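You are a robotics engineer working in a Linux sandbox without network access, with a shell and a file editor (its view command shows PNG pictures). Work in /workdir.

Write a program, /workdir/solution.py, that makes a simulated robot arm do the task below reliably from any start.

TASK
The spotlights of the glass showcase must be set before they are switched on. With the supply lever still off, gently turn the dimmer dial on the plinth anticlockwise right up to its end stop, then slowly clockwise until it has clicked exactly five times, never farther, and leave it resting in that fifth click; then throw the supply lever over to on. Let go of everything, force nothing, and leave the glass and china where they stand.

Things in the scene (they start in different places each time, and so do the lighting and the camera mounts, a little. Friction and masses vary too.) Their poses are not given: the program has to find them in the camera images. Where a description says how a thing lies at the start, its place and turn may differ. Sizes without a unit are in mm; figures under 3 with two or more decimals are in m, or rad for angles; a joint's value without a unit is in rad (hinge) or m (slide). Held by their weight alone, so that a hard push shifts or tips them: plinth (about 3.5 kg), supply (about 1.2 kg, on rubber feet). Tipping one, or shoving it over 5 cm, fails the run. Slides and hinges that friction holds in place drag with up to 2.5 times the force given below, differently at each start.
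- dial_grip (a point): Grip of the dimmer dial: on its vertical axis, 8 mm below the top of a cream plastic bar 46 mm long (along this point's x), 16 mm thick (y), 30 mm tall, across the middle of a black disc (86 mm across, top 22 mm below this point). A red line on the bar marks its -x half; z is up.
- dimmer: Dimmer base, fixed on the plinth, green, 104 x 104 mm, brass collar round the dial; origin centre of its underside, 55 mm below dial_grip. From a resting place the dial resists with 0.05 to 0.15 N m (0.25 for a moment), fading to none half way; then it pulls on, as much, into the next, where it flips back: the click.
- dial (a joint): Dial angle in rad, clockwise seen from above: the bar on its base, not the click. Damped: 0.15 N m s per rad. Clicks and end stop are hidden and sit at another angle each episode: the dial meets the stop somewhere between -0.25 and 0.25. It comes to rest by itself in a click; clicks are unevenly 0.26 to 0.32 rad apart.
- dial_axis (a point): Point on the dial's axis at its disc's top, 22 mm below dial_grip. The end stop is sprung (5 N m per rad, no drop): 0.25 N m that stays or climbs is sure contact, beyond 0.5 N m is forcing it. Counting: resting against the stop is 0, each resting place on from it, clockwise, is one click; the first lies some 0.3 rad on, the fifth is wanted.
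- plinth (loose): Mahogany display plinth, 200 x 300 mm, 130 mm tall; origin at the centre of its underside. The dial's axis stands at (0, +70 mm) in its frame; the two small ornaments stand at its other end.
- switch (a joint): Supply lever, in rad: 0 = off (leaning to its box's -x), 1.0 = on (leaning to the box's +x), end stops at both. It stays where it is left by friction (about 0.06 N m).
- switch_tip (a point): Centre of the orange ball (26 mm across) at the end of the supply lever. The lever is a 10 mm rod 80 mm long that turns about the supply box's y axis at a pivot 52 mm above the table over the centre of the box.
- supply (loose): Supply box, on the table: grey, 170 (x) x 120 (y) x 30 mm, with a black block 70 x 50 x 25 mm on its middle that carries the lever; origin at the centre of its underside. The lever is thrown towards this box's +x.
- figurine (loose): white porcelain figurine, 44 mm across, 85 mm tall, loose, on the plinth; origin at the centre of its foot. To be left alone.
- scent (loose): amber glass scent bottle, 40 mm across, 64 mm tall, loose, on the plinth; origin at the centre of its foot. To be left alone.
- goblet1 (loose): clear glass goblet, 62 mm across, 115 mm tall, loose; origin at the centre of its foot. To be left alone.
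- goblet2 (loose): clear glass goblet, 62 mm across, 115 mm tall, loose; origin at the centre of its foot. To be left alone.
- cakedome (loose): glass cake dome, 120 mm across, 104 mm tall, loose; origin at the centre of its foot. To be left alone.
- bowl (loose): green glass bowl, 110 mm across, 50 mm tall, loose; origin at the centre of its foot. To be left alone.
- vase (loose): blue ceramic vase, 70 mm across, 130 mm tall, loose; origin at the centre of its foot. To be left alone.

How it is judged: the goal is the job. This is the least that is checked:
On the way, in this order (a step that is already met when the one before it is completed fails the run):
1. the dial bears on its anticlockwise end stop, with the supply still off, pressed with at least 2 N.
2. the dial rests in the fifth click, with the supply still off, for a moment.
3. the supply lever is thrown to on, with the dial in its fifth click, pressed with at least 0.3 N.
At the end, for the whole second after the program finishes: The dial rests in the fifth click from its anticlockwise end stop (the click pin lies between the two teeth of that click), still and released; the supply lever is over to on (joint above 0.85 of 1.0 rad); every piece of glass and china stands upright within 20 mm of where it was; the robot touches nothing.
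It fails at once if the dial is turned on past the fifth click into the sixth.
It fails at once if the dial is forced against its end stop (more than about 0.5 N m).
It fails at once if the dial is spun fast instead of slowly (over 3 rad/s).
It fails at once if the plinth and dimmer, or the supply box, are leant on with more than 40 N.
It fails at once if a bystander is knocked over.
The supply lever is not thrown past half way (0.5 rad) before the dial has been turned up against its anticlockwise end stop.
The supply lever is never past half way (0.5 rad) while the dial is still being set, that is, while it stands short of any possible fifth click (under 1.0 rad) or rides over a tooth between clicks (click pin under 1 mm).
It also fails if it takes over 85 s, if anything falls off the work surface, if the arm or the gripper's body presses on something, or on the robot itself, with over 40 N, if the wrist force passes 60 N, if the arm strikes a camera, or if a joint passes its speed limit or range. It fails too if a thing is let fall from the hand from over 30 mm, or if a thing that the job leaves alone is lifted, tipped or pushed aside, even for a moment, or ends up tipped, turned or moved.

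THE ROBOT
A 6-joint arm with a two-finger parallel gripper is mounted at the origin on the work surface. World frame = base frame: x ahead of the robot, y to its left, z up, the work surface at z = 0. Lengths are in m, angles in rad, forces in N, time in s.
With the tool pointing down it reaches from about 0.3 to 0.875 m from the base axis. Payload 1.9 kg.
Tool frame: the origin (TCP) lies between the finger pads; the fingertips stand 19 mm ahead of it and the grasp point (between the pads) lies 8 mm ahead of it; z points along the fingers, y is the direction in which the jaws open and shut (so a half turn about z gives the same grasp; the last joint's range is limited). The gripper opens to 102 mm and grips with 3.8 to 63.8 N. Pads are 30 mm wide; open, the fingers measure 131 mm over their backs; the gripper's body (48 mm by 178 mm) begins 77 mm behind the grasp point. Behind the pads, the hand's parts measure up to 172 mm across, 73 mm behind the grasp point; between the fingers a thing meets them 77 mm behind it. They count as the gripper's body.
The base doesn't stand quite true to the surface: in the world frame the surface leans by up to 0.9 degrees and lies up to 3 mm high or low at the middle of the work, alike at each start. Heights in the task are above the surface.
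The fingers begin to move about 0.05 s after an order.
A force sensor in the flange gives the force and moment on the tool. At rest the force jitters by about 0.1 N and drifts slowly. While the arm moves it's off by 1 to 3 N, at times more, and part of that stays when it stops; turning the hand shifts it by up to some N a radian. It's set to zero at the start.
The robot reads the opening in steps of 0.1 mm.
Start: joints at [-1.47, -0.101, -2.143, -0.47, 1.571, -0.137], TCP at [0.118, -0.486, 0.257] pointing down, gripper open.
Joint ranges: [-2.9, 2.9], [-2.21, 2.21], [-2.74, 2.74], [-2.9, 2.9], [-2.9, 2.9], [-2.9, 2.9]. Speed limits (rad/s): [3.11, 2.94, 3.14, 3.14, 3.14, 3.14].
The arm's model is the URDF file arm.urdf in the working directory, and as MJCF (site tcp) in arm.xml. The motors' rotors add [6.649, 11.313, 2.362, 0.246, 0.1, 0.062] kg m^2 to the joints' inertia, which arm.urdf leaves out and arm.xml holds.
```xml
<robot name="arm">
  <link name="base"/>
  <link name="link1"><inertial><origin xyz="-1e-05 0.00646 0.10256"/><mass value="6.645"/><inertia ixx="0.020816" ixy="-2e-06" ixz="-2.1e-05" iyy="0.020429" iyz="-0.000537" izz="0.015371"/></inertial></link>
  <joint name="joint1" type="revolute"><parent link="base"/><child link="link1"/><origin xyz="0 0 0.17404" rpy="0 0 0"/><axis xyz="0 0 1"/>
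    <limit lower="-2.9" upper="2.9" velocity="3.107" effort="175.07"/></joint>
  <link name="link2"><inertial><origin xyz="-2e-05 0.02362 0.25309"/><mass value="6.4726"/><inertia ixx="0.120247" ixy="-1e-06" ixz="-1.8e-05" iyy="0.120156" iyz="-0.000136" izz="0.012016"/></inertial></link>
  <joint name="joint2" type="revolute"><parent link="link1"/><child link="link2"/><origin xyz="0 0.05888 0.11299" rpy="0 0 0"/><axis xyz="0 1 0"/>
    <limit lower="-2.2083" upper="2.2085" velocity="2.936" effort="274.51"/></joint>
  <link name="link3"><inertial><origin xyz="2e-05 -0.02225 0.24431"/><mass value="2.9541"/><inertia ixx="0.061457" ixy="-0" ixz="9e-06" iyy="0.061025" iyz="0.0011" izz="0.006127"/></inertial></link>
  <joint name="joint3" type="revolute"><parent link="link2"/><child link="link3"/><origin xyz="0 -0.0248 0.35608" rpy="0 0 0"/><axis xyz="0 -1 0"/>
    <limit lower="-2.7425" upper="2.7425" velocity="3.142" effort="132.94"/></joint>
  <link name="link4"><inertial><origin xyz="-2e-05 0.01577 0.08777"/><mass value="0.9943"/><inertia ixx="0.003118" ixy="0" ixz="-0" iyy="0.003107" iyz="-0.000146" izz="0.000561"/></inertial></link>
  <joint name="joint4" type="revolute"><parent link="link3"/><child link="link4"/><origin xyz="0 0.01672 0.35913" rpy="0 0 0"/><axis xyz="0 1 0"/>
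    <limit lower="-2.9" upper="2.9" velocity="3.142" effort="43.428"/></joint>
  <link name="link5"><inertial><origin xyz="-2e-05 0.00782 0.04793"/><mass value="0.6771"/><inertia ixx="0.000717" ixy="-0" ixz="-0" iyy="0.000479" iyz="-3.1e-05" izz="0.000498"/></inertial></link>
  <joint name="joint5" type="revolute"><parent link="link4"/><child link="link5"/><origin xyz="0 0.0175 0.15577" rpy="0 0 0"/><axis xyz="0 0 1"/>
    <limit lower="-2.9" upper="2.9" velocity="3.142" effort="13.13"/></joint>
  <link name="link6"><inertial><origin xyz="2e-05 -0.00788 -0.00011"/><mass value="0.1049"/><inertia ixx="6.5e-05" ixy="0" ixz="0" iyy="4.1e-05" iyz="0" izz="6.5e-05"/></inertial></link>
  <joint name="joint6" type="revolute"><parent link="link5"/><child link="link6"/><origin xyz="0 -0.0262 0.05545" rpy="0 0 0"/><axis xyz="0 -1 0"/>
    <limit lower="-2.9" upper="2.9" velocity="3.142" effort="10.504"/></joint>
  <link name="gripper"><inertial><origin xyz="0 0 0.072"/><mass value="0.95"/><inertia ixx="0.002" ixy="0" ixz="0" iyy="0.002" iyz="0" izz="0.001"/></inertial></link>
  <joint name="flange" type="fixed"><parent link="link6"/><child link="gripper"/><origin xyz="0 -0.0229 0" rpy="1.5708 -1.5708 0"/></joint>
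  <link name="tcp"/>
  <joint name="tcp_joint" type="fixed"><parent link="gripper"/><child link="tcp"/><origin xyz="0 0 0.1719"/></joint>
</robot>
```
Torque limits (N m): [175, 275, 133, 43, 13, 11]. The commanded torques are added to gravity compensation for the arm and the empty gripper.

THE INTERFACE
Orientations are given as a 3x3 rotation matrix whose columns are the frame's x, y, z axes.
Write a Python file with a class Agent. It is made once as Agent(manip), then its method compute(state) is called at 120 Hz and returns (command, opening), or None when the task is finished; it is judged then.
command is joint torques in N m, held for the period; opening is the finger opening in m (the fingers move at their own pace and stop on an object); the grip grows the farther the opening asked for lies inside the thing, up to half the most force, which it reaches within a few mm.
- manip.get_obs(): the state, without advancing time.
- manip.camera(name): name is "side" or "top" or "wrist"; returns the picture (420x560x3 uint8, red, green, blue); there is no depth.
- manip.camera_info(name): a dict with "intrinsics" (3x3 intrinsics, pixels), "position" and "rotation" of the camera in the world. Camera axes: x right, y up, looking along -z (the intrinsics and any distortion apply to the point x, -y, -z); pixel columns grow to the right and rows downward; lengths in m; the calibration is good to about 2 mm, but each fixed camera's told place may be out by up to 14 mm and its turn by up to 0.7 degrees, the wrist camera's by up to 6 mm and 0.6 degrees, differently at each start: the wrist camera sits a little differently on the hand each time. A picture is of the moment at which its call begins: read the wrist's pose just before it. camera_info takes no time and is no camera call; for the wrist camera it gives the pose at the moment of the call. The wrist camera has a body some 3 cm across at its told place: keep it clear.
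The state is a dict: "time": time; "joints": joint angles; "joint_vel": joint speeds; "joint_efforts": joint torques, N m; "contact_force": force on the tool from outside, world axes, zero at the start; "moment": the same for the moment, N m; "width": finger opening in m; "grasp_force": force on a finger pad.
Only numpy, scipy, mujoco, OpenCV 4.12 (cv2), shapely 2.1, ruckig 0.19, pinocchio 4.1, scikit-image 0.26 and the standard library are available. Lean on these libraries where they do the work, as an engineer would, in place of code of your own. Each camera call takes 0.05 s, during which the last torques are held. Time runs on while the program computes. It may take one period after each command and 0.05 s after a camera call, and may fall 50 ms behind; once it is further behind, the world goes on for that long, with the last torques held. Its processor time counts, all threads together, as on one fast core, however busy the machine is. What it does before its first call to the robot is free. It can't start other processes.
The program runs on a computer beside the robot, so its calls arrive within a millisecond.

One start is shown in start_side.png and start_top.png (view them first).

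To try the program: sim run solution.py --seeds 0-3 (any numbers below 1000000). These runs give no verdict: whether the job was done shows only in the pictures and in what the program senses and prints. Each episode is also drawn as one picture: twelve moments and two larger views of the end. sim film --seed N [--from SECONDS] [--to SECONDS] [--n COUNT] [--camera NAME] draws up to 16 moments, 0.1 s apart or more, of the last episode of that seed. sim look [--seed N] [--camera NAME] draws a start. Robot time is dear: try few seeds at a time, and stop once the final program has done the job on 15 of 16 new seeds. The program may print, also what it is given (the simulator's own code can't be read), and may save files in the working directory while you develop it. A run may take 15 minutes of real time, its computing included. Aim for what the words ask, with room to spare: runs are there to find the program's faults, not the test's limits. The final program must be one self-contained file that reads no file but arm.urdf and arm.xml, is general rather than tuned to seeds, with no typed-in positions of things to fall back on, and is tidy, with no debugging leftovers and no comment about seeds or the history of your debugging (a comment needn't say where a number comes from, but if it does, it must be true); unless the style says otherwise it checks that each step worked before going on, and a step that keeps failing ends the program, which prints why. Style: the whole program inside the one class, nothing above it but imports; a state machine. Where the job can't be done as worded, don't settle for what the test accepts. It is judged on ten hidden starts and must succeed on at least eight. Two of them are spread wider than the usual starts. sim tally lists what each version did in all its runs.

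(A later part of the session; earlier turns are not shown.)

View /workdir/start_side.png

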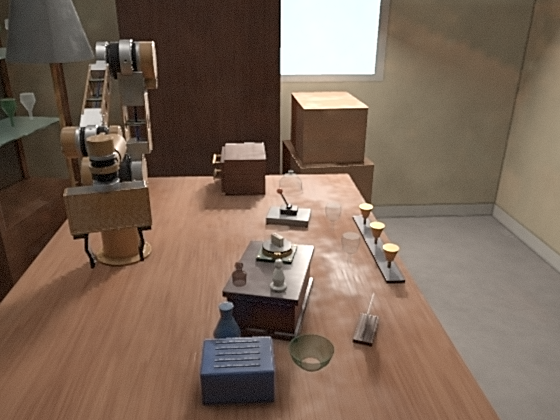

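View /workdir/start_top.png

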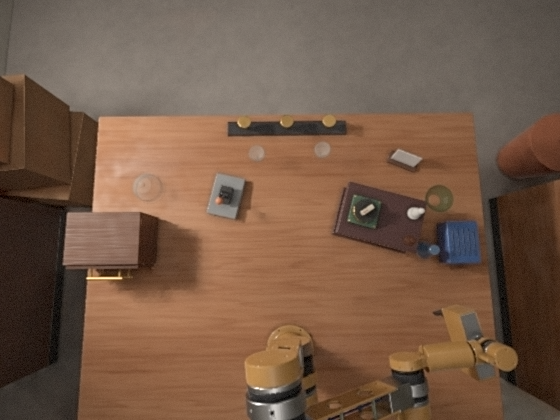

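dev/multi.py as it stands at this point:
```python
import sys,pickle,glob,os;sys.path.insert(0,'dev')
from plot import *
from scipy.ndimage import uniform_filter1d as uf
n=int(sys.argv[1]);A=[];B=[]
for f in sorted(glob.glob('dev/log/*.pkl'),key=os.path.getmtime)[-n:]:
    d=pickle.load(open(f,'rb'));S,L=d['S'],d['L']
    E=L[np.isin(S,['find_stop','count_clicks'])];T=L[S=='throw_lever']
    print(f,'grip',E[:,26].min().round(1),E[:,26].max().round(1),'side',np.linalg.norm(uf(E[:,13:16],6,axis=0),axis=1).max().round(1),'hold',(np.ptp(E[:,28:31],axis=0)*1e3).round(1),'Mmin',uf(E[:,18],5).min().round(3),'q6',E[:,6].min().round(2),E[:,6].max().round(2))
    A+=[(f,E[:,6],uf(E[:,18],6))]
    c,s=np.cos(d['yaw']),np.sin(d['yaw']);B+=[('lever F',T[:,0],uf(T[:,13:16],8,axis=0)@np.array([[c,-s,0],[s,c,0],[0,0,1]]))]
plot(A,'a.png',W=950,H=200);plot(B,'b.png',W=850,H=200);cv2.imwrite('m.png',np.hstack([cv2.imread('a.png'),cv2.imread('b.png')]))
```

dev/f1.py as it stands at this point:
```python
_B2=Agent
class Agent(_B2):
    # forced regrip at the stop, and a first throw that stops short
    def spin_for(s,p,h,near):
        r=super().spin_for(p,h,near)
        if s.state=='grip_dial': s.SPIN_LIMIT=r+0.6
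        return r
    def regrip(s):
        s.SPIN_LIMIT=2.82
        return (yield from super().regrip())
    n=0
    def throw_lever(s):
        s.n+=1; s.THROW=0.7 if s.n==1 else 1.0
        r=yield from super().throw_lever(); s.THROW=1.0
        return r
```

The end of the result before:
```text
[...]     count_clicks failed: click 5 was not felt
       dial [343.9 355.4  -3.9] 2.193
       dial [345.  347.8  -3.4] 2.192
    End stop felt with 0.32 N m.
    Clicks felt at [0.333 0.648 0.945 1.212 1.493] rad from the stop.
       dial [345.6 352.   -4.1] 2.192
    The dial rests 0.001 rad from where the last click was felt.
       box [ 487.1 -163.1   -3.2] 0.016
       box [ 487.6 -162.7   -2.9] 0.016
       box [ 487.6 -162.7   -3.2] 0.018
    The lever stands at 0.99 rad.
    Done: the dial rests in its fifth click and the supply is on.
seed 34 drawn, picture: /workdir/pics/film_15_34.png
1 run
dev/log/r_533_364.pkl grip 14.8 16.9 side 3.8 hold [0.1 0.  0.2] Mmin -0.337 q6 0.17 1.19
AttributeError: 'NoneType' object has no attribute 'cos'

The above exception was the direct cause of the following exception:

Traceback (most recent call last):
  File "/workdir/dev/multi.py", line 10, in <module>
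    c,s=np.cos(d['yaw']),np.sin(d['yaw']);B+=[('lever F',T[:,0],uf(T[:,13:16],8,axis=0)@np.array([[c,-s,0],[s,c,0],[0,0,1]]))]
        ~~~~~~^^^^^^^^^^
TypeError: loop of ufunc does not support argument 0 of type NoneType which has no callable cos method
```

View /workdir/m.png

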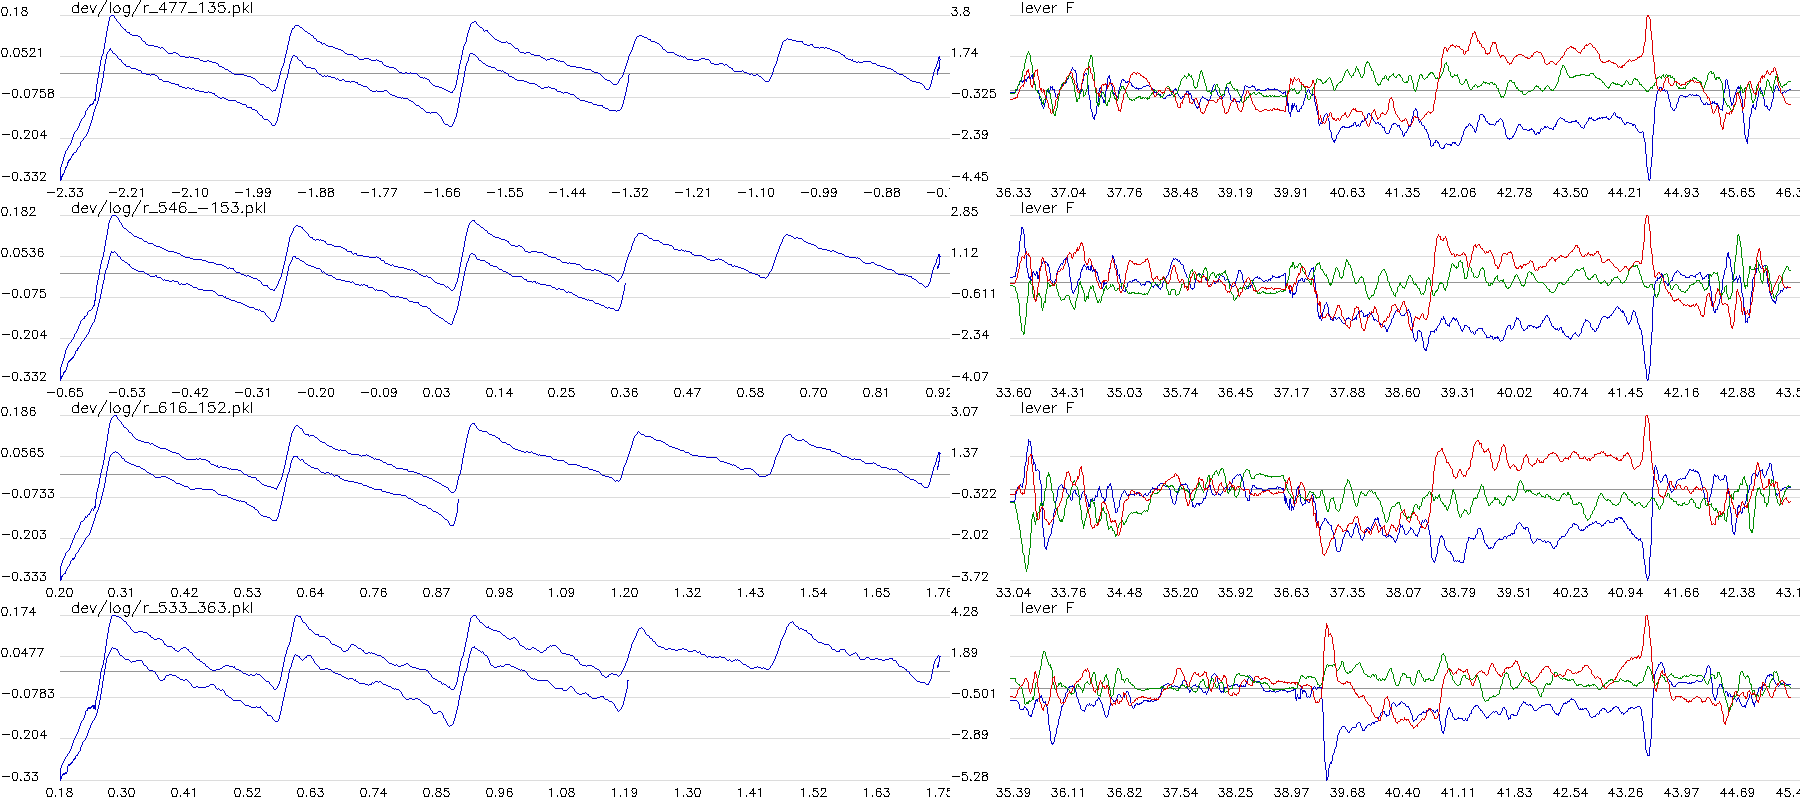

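```bash
cd /workdir; python - <<'E'
s=open('dev/f1.py').read()
s=s.replace("""        r=super().spin_for(p,h,near)
        if s.state=='grip_dial': s.SPIN_LIMIT=r+0.6
""","""        r=super().spin_for(p,h,1.5 if s.state=='grip_dial' else near)
        if s.state=='grip_dial': s.SPIN_LIMIT=2.2
""")
open('dev/f1.py','w').write(s)
E
rm dev/log/r_533_364.pkl; cat solution.py dev/tail.py dev/f1.py > dev/run1.py; sim run dev/run1.py --seeds 2; python dev/multi.py 2; sed -n 1,345p solution.py
```

View /workdir/m.png

```text
seed 2: ran (65.83 s, 0.14 s of it while the program computed)
  peaks (forces smoothed over 0.04 s; joint_speed as a share of its limit): {'wrist_N': 4.48, 'joint_speed': 0.64}
  printed:
       dial [479.7 131.5  -1.8] 1.456
       dial [475.4 139.2  -2.1] 1.456
    End stop felt with 0.33 N m.
      t=19.7 regrip
    End stop felt with 0.32 N m.
    Clicks felt at [0.335 0.648 0.947 1.21  1.495] rad from the stop.
       dial [478.6 135.8  -1.7] 0.904
    The dial rests -0.003 rad from where the last click was felt.
       box [ 587.5 -220.5   -1.5] 2.81
       box [ 585.3 -219.7   -1.8] 2.811
       box [ 585.2 -219.8   -1.8] 2.811
    check_lever failed: the lever stands at 0.77 rad
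       box [ 585.2 -219.8   -1.9] 2.81
    The lever stands at 1.01 rad.
    Done: the dial rests in its fifth click and the supply is on.
seed 2 drawn, picture: /workdir/pics/film_16_2.png
1 run
dev/log/r_344_351.pkl grip 0.0 16.3 side 4.6 hold [0.6 1.  0.2] Mmin -0.338 q6 0.05 1.72
dev/log/r_477_135.pkl grip 14.1 15.8 side 3.9 hold [0.4 0.6 0.1] Mmin -0.334 q6 -2.33 1.82
from collections import deque

import cv2
import mujoco
import numpy as np
from scipy.optimize import least_squares


class Agent:
    """Sets the dimmer to the fifth click from its end stop, then throws the supply lever.

    A state machine: each state is a generator that yields one torque command per period
    and returns the name of the next state. The hand always points down, so its pose is a
    TCP position and a "spin", the last joint's angle (positive is clockwise from above).
    """

    class Failed(Exception):
        """A step did not work; `resume` overrides the state to go on from."""

        def __init__(self, reason, resume=None):
            super().__init__(reason)
            self.resume = resume

    DT = 1 / 120
    MAX_FAILURES = 3            # of any one state
    TIME_LIMIT = 81.0

    # Arm and hand (m, rad)
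    BANDWIDTH = np.array([24.0, 24.0, 24.0, 30.0, 30.0, 36.0])
    SPIN_LIMIT = 2.82
    OPEN = 0.102
    GRASP_AHEAD = 0.008         # grasp point ahead of the TCP
    TRAVEL_Z = 0.29             # TCP height that clears the plinth and its ornaments
    GRIP_FORCE = 15.0

    # Dimmer (heights above the table)
    BASE_SIZE, BASE_TOP = (0.104, 0.104), 0.142
    BAR_SIZE, BAR_TOP = (0.046, 0.016), 0.193
    GRIP_HEIGHT = 0.186
    CLICKS = 5
    CLICK_WINDOW = (0.17, 0.39)     # where to feel for a click, rad on from the one before
    CLICK_JUMP = 0.06               # least rise in resistance that marks a click, N m
    TURN_SPEED = 0.25
    STOP_TORQUE = 0.33
    STOP_STIFFNESS = 5.0

    # Supply
    BOX_SIZE, BOX_TOP = (0.170, 0.120), 0.030
    PIVOT_HEIGHT, LEVER_LENGTH, BALL_RADIUS = 0.052, 0.080, 0.013
    THROW = 1.0
    STRADDLE = 0.050            # finger opening around the ball

    # Approximate colours for the templates (RGB)
    WOOD, MAHOGANY, GREEN = (160, 110, 78), (88, 60, 58), (70, 100, 62)
    BLACK, CREAM, GREY = (52, 48, 43), (190, 170, 145), (122, 120, 113)

    def __init__(self, manip):
        self.model = mujoco.MjModel.from_xml_path("arm.xml")
        self.data = mujoco.MjData(self.model)
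        self.manip = manip
        self.obs = manip.get_obs()

        self.q_ref = np.array(self.obs["joints"], float)
        self.v_ref = np.zeros(6)
        self.integral = np.zeros(6)
        self.opening = self.OPEN
        self.parked = np.r_[self.fk(self.q_ref)[0][:2], self.TRAVEL_Z]

        self.raw = deque(maxlen=30)         # latest (hand yaw, force, moment) readings
        self.free_air = []                  # such readings taken with nothing near the hand
        self.drift = np.zeros((3, 6))       # sensor offset = [1, sin yaw, cos yaw] @ drift
        self.camera_shift = np.zeros(3)     # correction of the wrist camera's place, tool frame

        self.dial = self.bar_yaw = None     # point on the table under the dial; the bar's heading
        self.box = self.box_yaw = None      # point on the table under the box; heading of its +x
        self.lean_off = self.lean = None    # lever angle from the vertical: when off, and now
        self.hold = None                    # TCP position while the bar is gripped
        self.state = "survey"
        self.machine = self.run()

    def compute(self, state):
        self.obs = state
        self.raw.append(np.r_[self.hand_yaw(state["joints"]), state["contact_force"], state["moment"]])
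        if state["time"] > self.TIME_LIMIT:
            print(f"Gave up in {self.state}: out of time.")
            return None
        torque = next(self.machine, None)
        return None if torque is None else (torque, self.opening)

    # ------------------------------------------------------------------ state machine

    def run(self):
        """Steps through the states. After a failure: let go, rise, and resume at the fallback."""
        states = {
            # name: (action, fallback)
            "survey": (self.survey, "survey"),
            "locate_dial": (self.locate_dial, "survey"),
            "grip_dial": (self.grip_dial, "locate_dial"),
            "find_stop": (self.find_stop, "locate_dial"),
            "regrip": (self.regrip, "locate_dial"),
            "count_clicks": (self.count_clicks, "locate_dial"),
            "release_dial": (self.release_dial, "locate_dial"),
            "locate_lever": (self.locate_lever, "locate_lever"),
            "throw_lever": (self.throw_lever, "check_lever"),
            "check_lever": (self.check_lever, "check_lever"),
        }
        failures = dict.fromkeys(states, 0)
        while self.state != "done":
            action, fallback = states[self.state]
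            try:
                self.state = yield from action()
            except self.Failed as reason:
                print(f"{self.state} failed: {reason}")
                failures[self.state] += 1
                yield from self.withdraw()
                if failures[self.state] >= self.MAX_FAILURES:
                    print(f"Gave up: {self.state} keeps failing ({reason}).")
                    return
                self.state = reason.resume or fallback
        print("Done: the dial rests in its fifth click and the supply is on.")

    def survey(self):
        """Finds the dimmer and the supply box roughly in the top camera, with the arm aside."""
        yield from self.rise()
        yield from self.move_joints(self.ik(self.parked, self.q_ref[5]))
        view = self.photograph("top")
        middle, span = np.array([0.45, 0.0]), (0.6, 0.9)
        self.dial, _ = self.find_dimmer(view, middle, span)
        self.box, _ = self.find_box(view, middle, span)
        return "locate_dial"

    def locate_dial(self):
        """Measures the dial from opposite sides, so that the camera's mounting error cancels."""
        self.opening = self.OPEN
        self.camera_shift = np.zeros(3)
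        found = []
        for spin in self.opposite_spins():
            view = yield from self.look_down_at(self.dial, spin)
            found.append(self.measure_dial(view))
            self.dial = found[-1][0]
        (first, first_yaw), (second, second_yaw) = found
        if np.linalg.norm(first - second) > 0.03 or abs(self.wrap(first_yaw - second_yaw)) > 0.08:
            raise self.Failed("the two views of the dial disagree")
        self.dial = (first + second) / 2
        self.camera_shift = self.fk(self.q_ref)[1].T @ (self.dial - second)
        self.bar_yaw = first_yaw + self.wrap(second_yaw - first_yaw) / 2
        self.dial[2] /= 2   # the measured height is about as uncertain as the nominal one, 0
        return "grip_dial"

    def grip_dial(self):
        """Calibrates the force sensor against the hand's turn, then takes hold of the bar."""
        self.opening = 0.05
        above = np.r_[self.dial[:2], self.dial[2] + self.BAR_TOP + 0.05]
        spin = self.spin_for(above, self.bar_yaw, near=0.2)
        yield from self.move_joints(self.ik(above, spin - 1.3))
        yield from self.move_joints(self.ik(above, spin))
        self.fit_drift()
        yield from self.take_bar()
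        return "find_stop"

    def find_stop(self):
        """Turns anticlockwise, the slower the harder it goes, until the resistance stays high."""
        while self.q_ref[5] > -self.SPIN_LIMIT:
            resistance = -self.wrench(6)[5]
            if resistance < self.STOP_TORQUE:
                yield self.turn(-np.interp(resistance, [0.18, 0.27], [self.TURN_SPEED, 0.06]))
                continue
            for _ in range(40):
                yield self.turn(0.0)
            resistance = -self.wrench(20)[5]
            if resistance > self.STOP_TORQUE - 0.05:
                break
        else:
            return "regrip"
        print(f"End stop felt with {resistance:.2f} N m.")
        rest = self.q_ref[5] + resistance / self.STOP_STIFFNESS
        yield from self.turn_to(rest)
        return "count_clicks" if self.SPIN_LIMIT - rest > 1.8 else "regrip"

    def regrip(self):
        """Takes the bar again with the wrist half a turn round, where it has more room."""
        spin = self.q_ref[5] - np.copysign(np.pi, self.q_ref[5])
        yield from self.let_go()
        above = self.hold + [0, 0, 0.05]
        yield from self.move_line(above)
        yield from self.move_joints(self.ik(above, spin))
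        self.fit_drift()
        yield from self.take_bar()
        return "find_stop"

    def count_clicks(self):
        """Turns clockwise; at each click the dial's pull flips to resistance."""
        marks = [self.q_ref[5]]
        while len(marks) <= self.CLICKS:
            # The stop's give makes the place of click 0 less sure than that of the others.
            earliest, latest = marks[-1] + np.array(self.CLICK_WINDOW) + (0, 0.06 * (len(marks) == 1))
            recent = deque(maxlen=30)
            while not recent or recent[-1] - min(recent) < self.CLICK_JUMP:
                yield self.turn(self.TURN_SPEED)
                spin, resistance = self.obs["joints"][5], self.wrench(6)[5]
                if spin > min(latest, self.SPIN_LIMIT):
                    raise self.Failed(f"click {len(marks)} was not felt")
                if resistance > self.STOP_TORQUE + 0.07:
                    raise self.Failed("the dial is jammed")
                if spin > earliest:
                    recent.append(resistance)
            marks.append(spin)
        yield from self.turn_to(marks[-1])
        print("Clicks felt at", np.round(np.array(marks[1:]) - marks[0], 3), "rad from the stop.")
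        return "release_dial"

    def release_dial(self):
        """Lets go and checks that the dial stays where the last click was felt."""
        expected = self.heading(self.q_ref)
        yield from self.withdraw()
        self.opening = self.OPEN
        view = yield from self.look_down_at(self.dial, self.opposite_spins()[0])
        slip = self.wrap(self.measure_dial(view)[1] - expected)
        if abs(slip) > 0.1:
            raise self.Failed(f"the dial came to rest {slip:.2f} rad from the click")
        print(f"The dial rests {slip:.3f} rad from where the last click was felt.")
        return "locate_lever"

    def locate_lever(self):
        """Measures the box from opposite sides; the lever leans away from its +x."""
        views, found = [], []
        for spin in self.opposite_spins():
            views.append((yield from self.look_down_at(self.box, spin)))
            found.append(self.measure_box(views[-1]))
            self.box = found[-1][0]
        (first, first_yaw), (second, second_yaw) = found
        if np.linalg.norm(first - second) > 0.015 or abs(self.wrap(first_yaw - second_yaw)) > 0.08:
            raise self.Failed("the two views of the supply box disagree")
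        self.box = (first + second) / 2
        self.box_yaw = first_yaw + self.wrap(second_yaw - first_yaw) / 2
        lean = np.mean([self.measure_lean(view) for view in views])
        if lean > 0:
            self.box_yaw += np.pi
        self.lean = self.lean_off = -abs(lean)
        if abs(lean) < 0.3:
            raise self.Failed("the lever is not at its off position")
        return "throw_lever"

    def throw_lever(self):
        """Straddles the ball and pushes it over with one pad, creeping until the stop is felt."""
        forward = np.array([np.cos(self.box_yaw), np.sin(self.box_yaw), 0.0])
        slack = self.STRADDLE / 2 - self.BALL_RADIUS

        def tcp(lean):
            # While the ball climbs, the pad rolls up with it so that friction does not hold it down.
            roll = 0.002 + 1.1 * self.BALL_RADIUS * min(lean, 0.0)
            return self.ball(lean) + [0, 0, self.GRASP_AHEAD + roll - self.box[2] / 2]

        self.opening = self.STRADDLE
        lean = self.lean - 0.04     # the pad is already on its arc when it meets the ball
        start = tcp(lean)
        above = np.r_[start[:2], self.TRAVEL_Z - 0.03]
        spin = self.spin_for(above, self.box_yaw + np.pi / 2, near=np.clip(self.q_ref[5], -1, 1))
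        yield from self.move_joints(self.ik(above, spin))
        yield from self.move_line(start + [0, 0, 0.04], speed=0.2)
        yield from self.tare()
        yield from self.move_line(start, speed=0.05, max_force=6.0)
        yield from self.move_line(start + slack * forward, speed=0.04, max_force=6.0)
        yield from self.tare()

        lean_on = self.lean_off + self.THROW
        drag = deque(maxlen=120)
        while lean < lean_on + 0.08:
            lean += self.DT * np.interp(lean_on - lean, [0.08, 0.2], [0.07, 0.35])
            yield self.servo(self.ik(tcp(lean) + slack * forward, spin))
            push = -self.wrench(8)[:3] @ forward
            drag.append(push)
            if push > 5.5 or (lean > lean_on - 0.08 and push > np.median(drag) + 1.5):
                break
        yield from self.move_line(self.fk(self.q_ref)[0] - slack * forward)
        yield from self.withdraw()
        return "check_lever"

    def check_lever(self):
        """Checks in the wrist camera that the lever is over to on."""
        self.opening = self.OPEN
        view = yield from self.look_down_at(self.box, self.opposite_spins()[0])
        self.box, yaw = self.measure_box(view)
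        self.box_yaw += self.wrap(yaw - self.box_yaw)
        self.lean = self.measure_lean(view)
        thrown = self.lean - self.lean_off
        if thrown < 0.92 * self.THROW:
            raise self.Failed(f"the lever stands at {thrown:.2f} rad", resume="throw_lever")
        print(f"The lever stands at {thrown:.2f} rad.")
        return "done"

    # ------------------------------------------------------------------ handling the dial

    def take_bar(self):
        """Lowers the open fingers over the bar and closes them gently on it."""
        self.hold = self.dial + [0, 0, self.GRIP_HEIGHT + self.GRASP_AHEAD]
        yield from self.tare()
        yield from self.move_line(self.hold, speed=0.06, max_force=8.0)
        self.opening = self.BAR_SIZE[1] + 0.01
        yield from self.wait(0.2)
        yield from self.tare()
        for _ in range(round(2.6 / self.DT)):
            if self.opening > self.BAR_SIZE[1] + 0.001:
                self.opening -= 0.010 * self.DT
            else:
                self.opening -= 1e-4 * (self.GRIP_FORCE - self.obs["grasp_force"]) * self.DT
            yield self.turn(0.0)
        if abs(self.obs["width"] - self.BAR_SIZE[1]) > 0.002 or self.obs["grasp_force"] < self.GRIP_FORCE / 2:
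            raise self.Failed(f"the fingers closed to {self.obs['width'] * 1000:.1f} mm, not on the bar")

    def turn(self, speed):
        """One period of turning the gripped bar; the hand gives way to any sideways load."""
        force = self.wrench(6)[:3]
        load = np.linalg.norm(force)
        if load > 20.0:
            raise self.Failed("the hand is loading the dial sideways")
        if load > 2.5:
            self.hold = self.hold + force * (1 - 2.5 / load) * self.DT / 2500.0
        step = 4.0 * self.DT
        speed = np.clip(speed, self.v_ref[5] - step, self.v_ref[5] + step)
        return self.servo(self.ik(self.hold, self.q_ref[5] + speed * self.DT))

    def turn_to(self, spin):
        """Turns the gripped bar to a nearby spin and stops there."""
        for _ in range(70):
            yield self.turn(np.clip(10 * (spin - self.q_ref[5]), -self.TURN_SPEED, self.TURN_SPEED))

    def let_go(self):
        """Opens the fingers, slowly at first."""
        while self.opening < self.BAR_SIZE[1] + 0.006:
            self.opening += 0.015 * self.DT
            yield self.servo(self.q_ref)
        self.opening = max(self.opening, self.STRADDLE)
        yield from self.wait(0.25)

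    def withdraw(self):
        """Lets go and rises straight up to the travel height."""
        yield from self.let_go()
        yield from self.rise()

    # ------------------------------------------------------------------ force sensing

    @staticmethod
    def hand_yaw(q):
        return q[0] - q[5]
```

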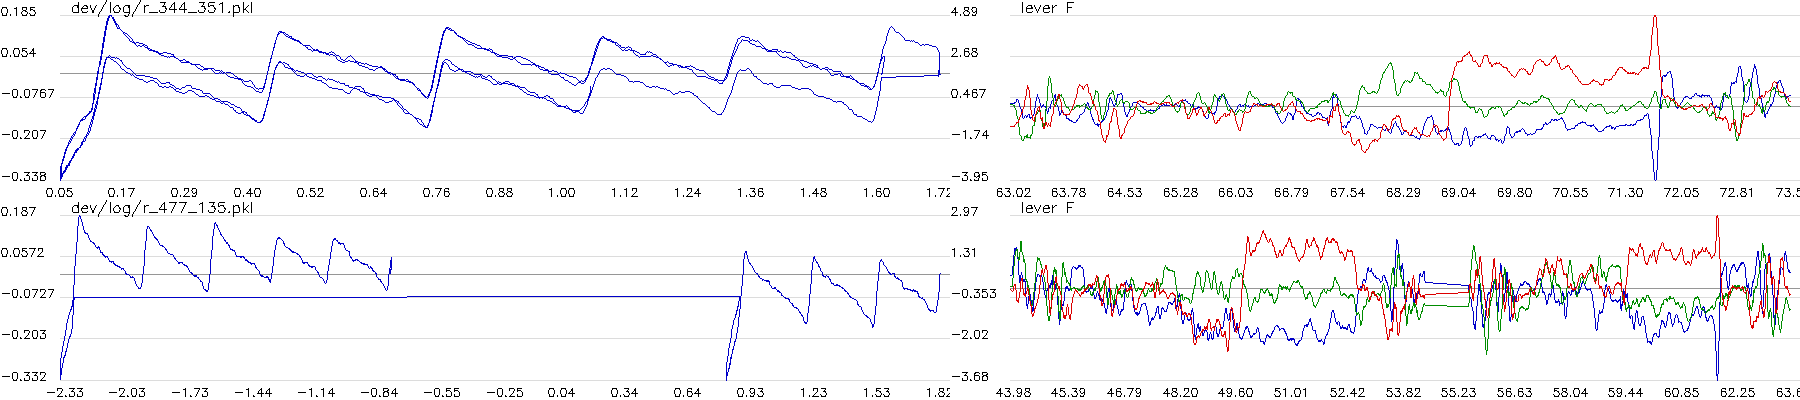

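```bash
cd /workdir; python - <<'E'
s=open('solution.py').read()
def R(a,b):
    global s
    assert s.count(a)==1,(s.count(a),a)
    s=s.replace(a,b)
R('''    @staticmethod
    def hand_yaw(q):
        return q[0] - q[5]

''','')
R('self.hand_yaw(state["joints"])','self.heading(state["joints"])')
R("(0.6, 0.9)\n","(0.6, 0.9)    # all that the arm can reach ahead of it\n")
open('solution.py','w').write(s)
E
sim run solution.py --seeds 100-103 | tee o1.txt; [ $(grep -c Done o1.txt) = 4 ] && sim run solution.py --seeds 104-107
```

```text
seed 100: ran (46.42 s, 0.15 s of it while the program computed)
  peaks (forces smoothed over 0.04 s; joint_speed as a share of its limit): {'wrist_N': 4.45, 'joint_speed': 0.64}
  printed:
    End stop felt with 0.33 N m.
    Clicks felt at [0.335 0.65  0.947 1.214 1.493] rad from the stop.
    The dial rests -0.002 rad from where the last click was felt.
    The lever stands at 0.99 rad.
    Done: the dial rests in its fifth click and the supply is on.
seed 101: ran (45.78 s, 0.16 s of it while the program computed)
  peaks (forces smoothed over 0.04 s; joint_speed as a share of its limit): {'wrist_N': 4.82, 'joint_speed': 0.64}
  printed:
    End stop felt with 0.31 N m.
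    Clicks felt at [0.331 0.648 0.949 1.212 1.497] rad from the stop.
    The dial rests 0.011 rad from where the last click was felt.
    The lever stands at 1.00 rad.
    Done: the dial rests in its fifth click and the supply is on.
seed 102: ran (46.86 s, 0.19 s of it while the program computed)
  peaks (forces smoothed over 0.04 s; joint_speed as a share of its limit): {'wrist_N': 4.81, 'joint_speed': 0.64}
  printed:
    End stop felt with 0.33 N m.
    Clicks felt at [0.335 0.648 0.945 1.21  1.491] rad from the stop.
    The dial rests 0.008 rad from where the last click was felt.
    The lever stands at 1.00 rad.
    Done: the dial rests in its fifth click and the supply is on.
seed 103: ran (45.32 s, 0.15 s of it while the program computed)
  peaks (forces smoothed over 0.04 s; joint_speed as a share of its limit): {'wrist_N': 4.07, 'joint_speed': 0.64}
  printed:
    End stop felt with 0.33 N m.
    Clicks felt at [0.337 0.656 0.956 1.22  1.498] rad from the stop.
    The dial rests -0.002 rad from where the last click was felt.
    The lever stands at 1.00 rad.
    Done: the dial rests in its fifth click and the supply is on.
seed 100 drawn, picture: /workdir/pics/film_20_100.png
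seed 101 drawn, picture: /workdir/pics/film_20_101.png
seed 102 drawn, picture: /workdir/pics/film_20_102.png
seed 103 drawn, picture: /workdir/pics/film_20_103.png
4 run
seed 104: ran (44.39 s, 0.12 s of it while the program computed)
  peaks (forces smoothed over 0.04 s; joint_speed as a share of its limit): {'wrist_N': 4.26, 'joint_speed': 0.64}
  printed:
    End stop felt with 0.33 N m.
    Clicks felt at [0.337 0.648 0.945 1.212 1.493] rad from the stop.
    The dial rests 0.006 rad from where the last click was felt.
    The lever stands at 1.00 rad.
    Done: the dial rests in its fifth click and the supply is on.
seed 105: ran (46.93 s, 0.14 s of it while the program computed)
  peaks (forces smoothed over 0.04 s; joint_speed as a share of its limit): {'wrist_N': 5.26, 'joint_speed': 0.64}
  printed:
    End stop felt with 0.33 N m.
    Clicks felt at [0.333 0.645 0.939 1.2   1.489] rad from the stop.
    The dial rests 0.012 rad from where the last click was felt.
    The lever stands at 1.01 rad.
    Done: the dial rests in its fifth click and the supply is on.
seed 106: ran (44.54 s, 0.16 s of it while the program computed)
  peaks (forces smoothed over 0.04 s; joint_speed as a share of its limit): {'wrist_N': 4.71, 'joint_speed': 0.64}
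  printed:
    End stop felt with 0.33 N m.
    Clicks felt at [0.337 0.65  0.945 1.212 1.491] rad from the stop.
    The dial rests -0.003 rad from where the last click was felt.
    The lever stands at 1.01 rad.
    Done: the dial rests in its fifth click and the supply is on.
seed 107: ran (46.61 s, 0.11 s of it while the program computed)
  peaks (forces smoothed over 0.04 s; joint_speed as a share of its limit): {'wrist_N': 3.51, 'joint_speed': 0.64}
  printed:
    End stop felt with 0.33 N m.
    Clicks felt at [0.327 0.637 0.933 1.202 1.481] rad from the stop.
    The dial rests 0.010 rad from where the last click was felt.
    The lever stands at 0.99 rad.
    Done: the dial rests in its fifth click and the supply is on.
seed 104 drawn, picture: /workdir/pics/film_24_104.png
seed 105 drawn, picture: /workdir/pics/film_24_105.png
seed 106 drawn, picture: /workdir/pics/film_24_106.png
seed 107 drawn, picture: /workdir/pics/film_24_107.png
4 run
```

```bash
cd /workdir; sim run solution.py --seeds 108-115 | grep -v drawn; sim tally; python - <<'E'
import cv2,glob,numpy as np
ims=[cv2.resize(cv2.imread(glob.glob(f'pics/film_*_{s}.png')[0])[675:],(640,240),interpolation=cv2.INTER_AREA) for s in range(100,116)]
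ims+=[ims[0]*0]*2
cv2.imwrite('m.png',np.vstack([np.hstack(ims[k:k+3]) for k in range(0,18,3)]))
E
```

View /workdir/m.png

```text
seed 108: ran (47.73 s, 0.12 s of it while the program computed)
  peaks (forces smoothed over 0.04 s; joint_speed as a share of its limit): {'wrist_N': 4.71, 'joint_speed': 0.64}
  printed:
    End stop felt with 0.33 N m.
    Clicks felt at [0.333 0.648 0.945 1.212 1.493] rad from the stop.
    The dial rests -0.001 rad from where the last click was felt.
    The lever stands at 1.00 rad.
    Done: the dial rests in its fifth click and the supply is on.
seed 109: ran (45.96 s, 0.13 s of it while the program computed)
  peaks (forces smoothed over 0.04 s; joint_speed as a share of its limit): {'wrist_N': 4.79, 'joint_speed': 0.64}
  printed:
    End stop felt with 0.34 N m.
    Clicks felt at [0.335 0.648 0.949 1.212 1.491] rad from the stop.
    The dial rests -0.003 rad from where the last click was felt.
    The lever stands at 0.98 rad.
    Done: the dial rests in its fifth click and the supply is on.
seed 110: ran (46.1 s, 0.12 s of it while the program computed)
  peaks (forces smoothed over 0.04 s; joint_speed as a share of its limit): {'wrist_N': 5.3, 'joint_speed': 0.64}
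  printed:
    End stop felt with 0.32 N m.
    Clicks felt at [0.335 0.65  0.95  1.216 1.496] rad from the stop.
    The dial rests 0.001 rad from where the last click was felt.
    The lever stands at 1.00 rad.
    Done: the dial rests in its fifth click and the supply is on.
seed 111: ran (46.5 s, 0.15 s of it while the program computed)
  peaks (forces smoothed over 0.04 s; joint_speed as a share of its limit): {'wrist_N': 4.91, 'joint_speed': 0.64}
  printed:
    End stop felt with 0.32 N m.
    Clicks felt at [0.335 0.65  0.945 1.212 1.491] rad from the stop.
    The dial rests 0.007 rad from where the last click was felt.
    The lever stands at 1.00 rad.
    Done: the dial rests in its fifth click and the supply is on.
seed 112: ran (47.76 s, 0.11 s of it while the program computed)
  peaks (forces smoothed over 0.04 s; joint_speed as a share of its limit): {'wrist_N': 4.87, 'joint_speed': 0.64}
  printed:
    End stop felt with 0.32 N m.
    Clicks felt at [0.335 0.652 0.943 1.212 1.491] rad from the stop.
    The dial rests 0.008 rad from where the last click was felt.
    The lever stands at 1.00 rad.
    Done: the dial rests in its fifth click and the supply is on.
seed 113: ran (44.99 s, 0.12 s of it while the program computed)
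  peaks (forces smoothed over 0.04 s; joint_speed as a share of its limit): {'wrist_N': 5.43, 'joint_speed': 0.64}
  printed:
    End stop felt with 0.33 N m.
    Clicks felt at [0.32  0.631 0.925 1.189 1.473] rad from the stop.
    The dial rests -0.006 rad from where the last click was felt.
    The lever stands at 0.99 rad.
    Done: the dial rests in its fifth click and the supply is on.
seed 114: ran (45.54 s, 0.14 s of it while the program computed)
  peaks (forces smoothed over 0.04 s; joint_speed as a share of its limit): {'wrist_N': 4.53, 'joint_speed': 0.64}
  printed:
    End stop felt with 0.33 N m.
    Clicks felt at [0.337 0.652 0.95  1.212 1.496] rad from the stop.
    The dial rests -0.001 rad from where the last click was felt.
    The lever stands at 1.00 rad.
    Done: the dial rests in its fifth click and the supply is on.
seed 115: ran (46.69 s, 0.12 s of it while the program computed)
  peaks (forces smoothed over 0.04 s; joint_speed as a share of its limit): {'wrist_N': 4.96, 'joint_speed': 0.64}
  printed:
    End stop felt with 0.33 N m.
    Clicks felt at [0.337 0.65  0.948 1.214 1.493] rad from the stop.
    The dial rests 0.001 rad from where the last click was felt.
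    The lever stands at 1.02 rad.
    Done: the dial rests in its fifth click and the supply is on.
8 run
version 1, dev/probe0.py: 1 runs, on seeds 1; peak wrist force 0 N, highest fall 0 mm, largest shift of a thing to be left alone 0 mm
version 2, dev/probe1.py: 3 runs, on seeds 4-6; peak wrist force 2 N, highest fall 0 mm, largest shift of a thing to be left alone 0 mm
version 3, dev/run.py: 1 runs, on seeds 5; peak wrist force 7 N, highest fall 0 mm, largest shift of a thing to be left alone 0 mm
version 4, dev/run.py: 4 runs, on seeds 2-4,30; peak wrist force 0 N, highest fall 0 mm, largest shift of a thing to be left alone 0 mm
version 5, dev/run.py: 4 runs, on seeds 2-4,30; peak wrist force 6 N, highest fall 0 mm, largest shift of a thing to be left alone 0 mm
version 6, dev/run1.py: 1 runs, on seeds 30; peak wrist force 5 N, highest fall 0 mm, largest shift of a thing to be left alone 0 mm
version 7, dev/run2.py: 1 runs, on seeds 34; peak wrist force 6 N, highest fall 0 mm, largest shift of a thing to be left alone 0 mm
version 8, dev/run1.py: 1 runs, on seeds 2; peak wrist force 4 N, highest fall 0 mm, largest shift of a thing to be left alone 0 mm
version 9, solution.py as it stands: 16 runs, on seeds 100-115; peak wrist force 5 N, highest fall 0 mm, largest shift of a thing to be left alone 0 mm
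```

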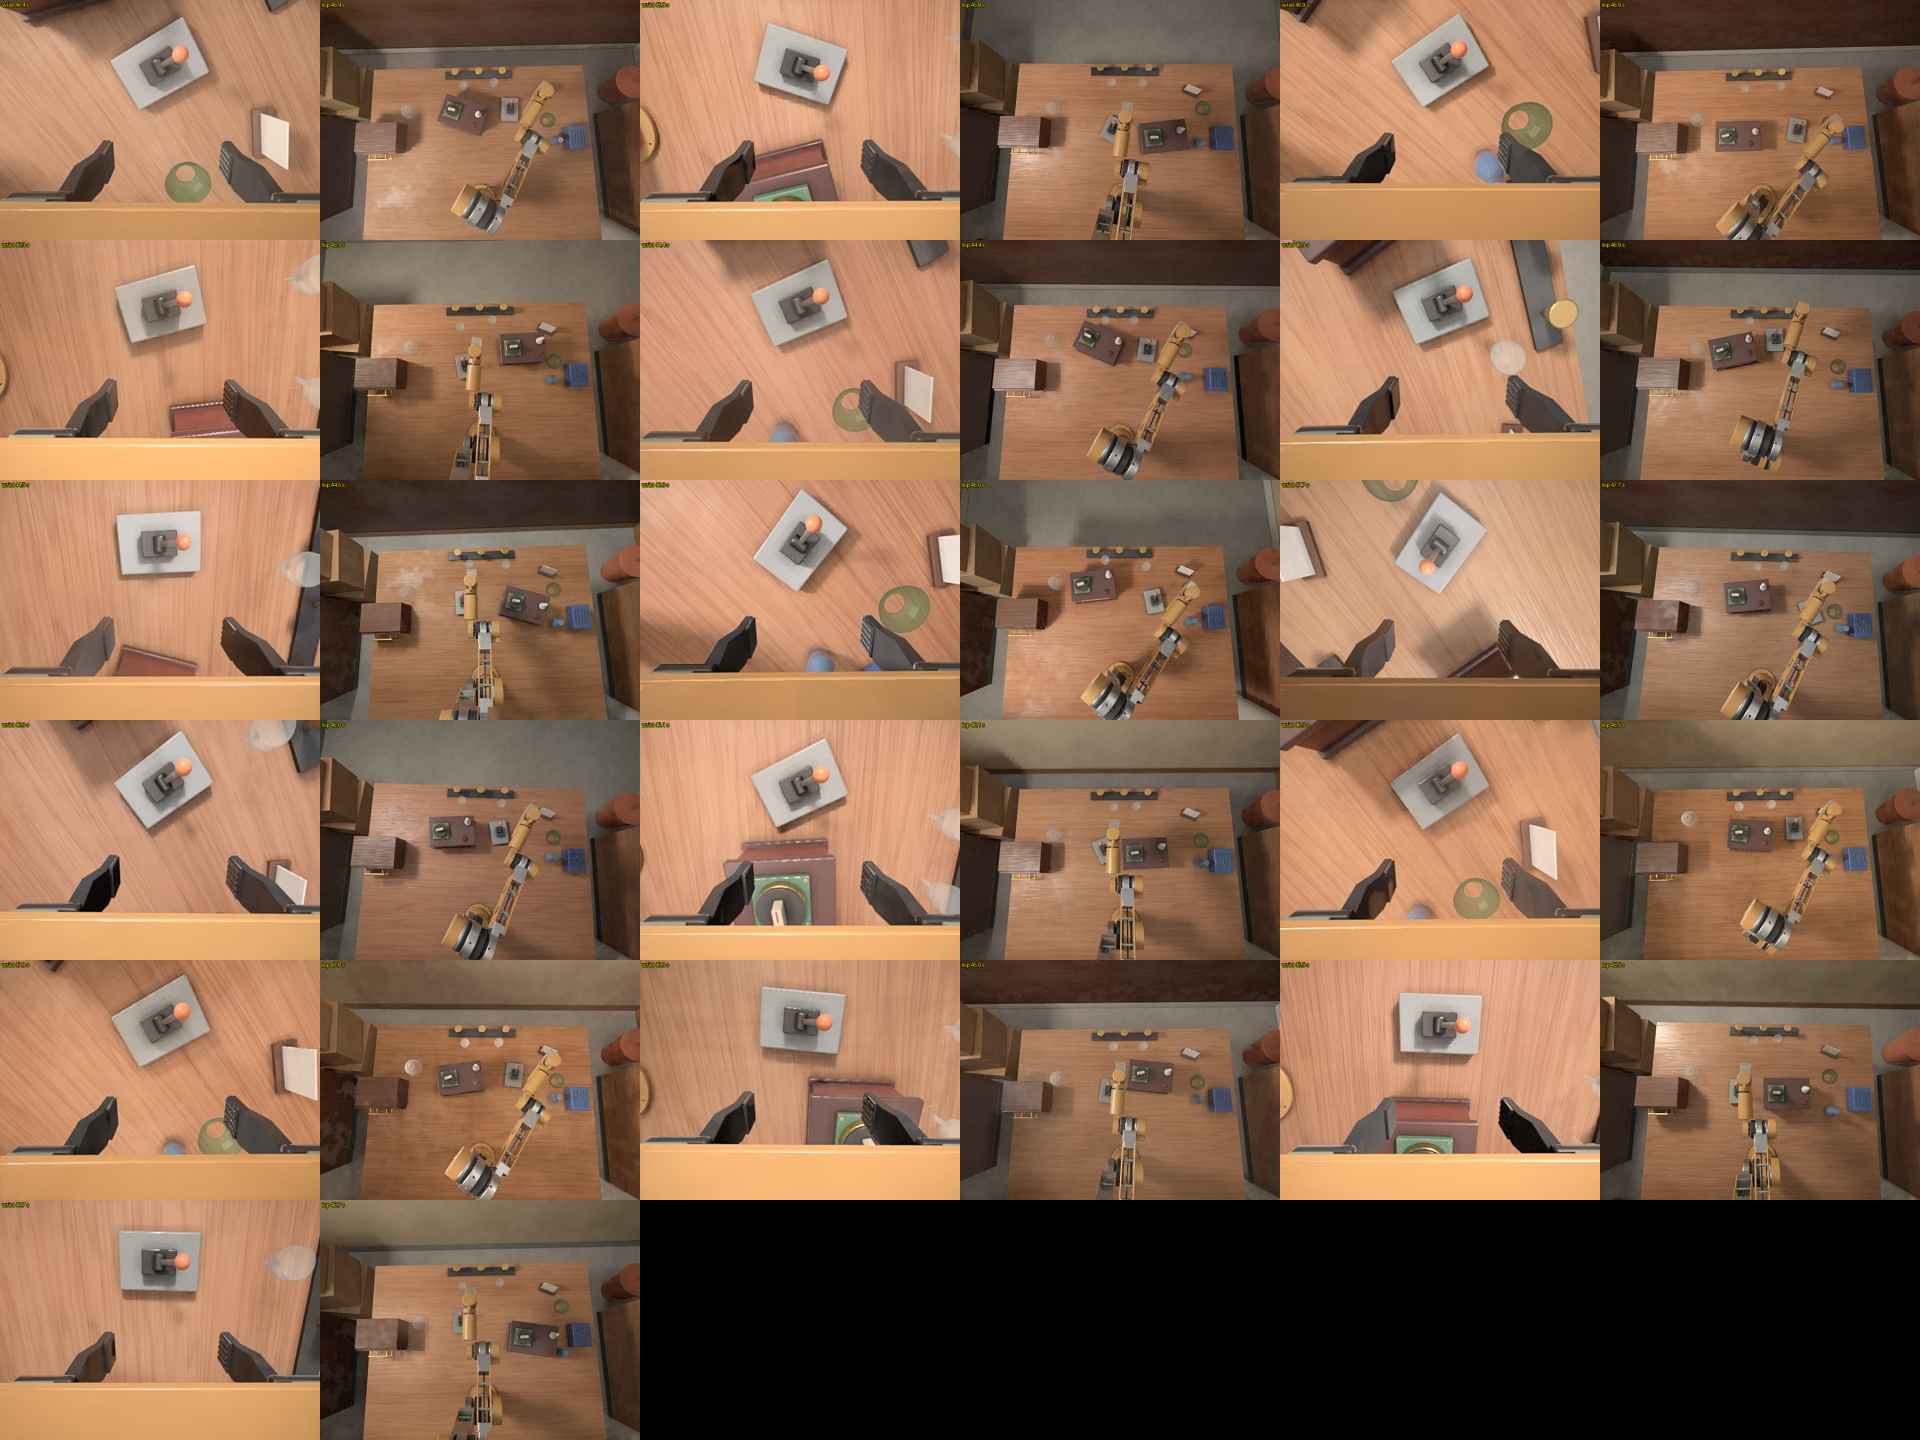

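```bash
cd /workdir; rm -rf a.png b.png m.png o.txt o1.txt __pycache__; grep -n -i "seed\|debug\|pickle\|open(" solution.py; sim tally | tail -1
```

```text
version 9, solution.py as it stands: 16 runs, on seeds 100-115; peak wrist force 5 N, highest fall 0 mm, largest shift of a thing to be left alone 0 mm
```

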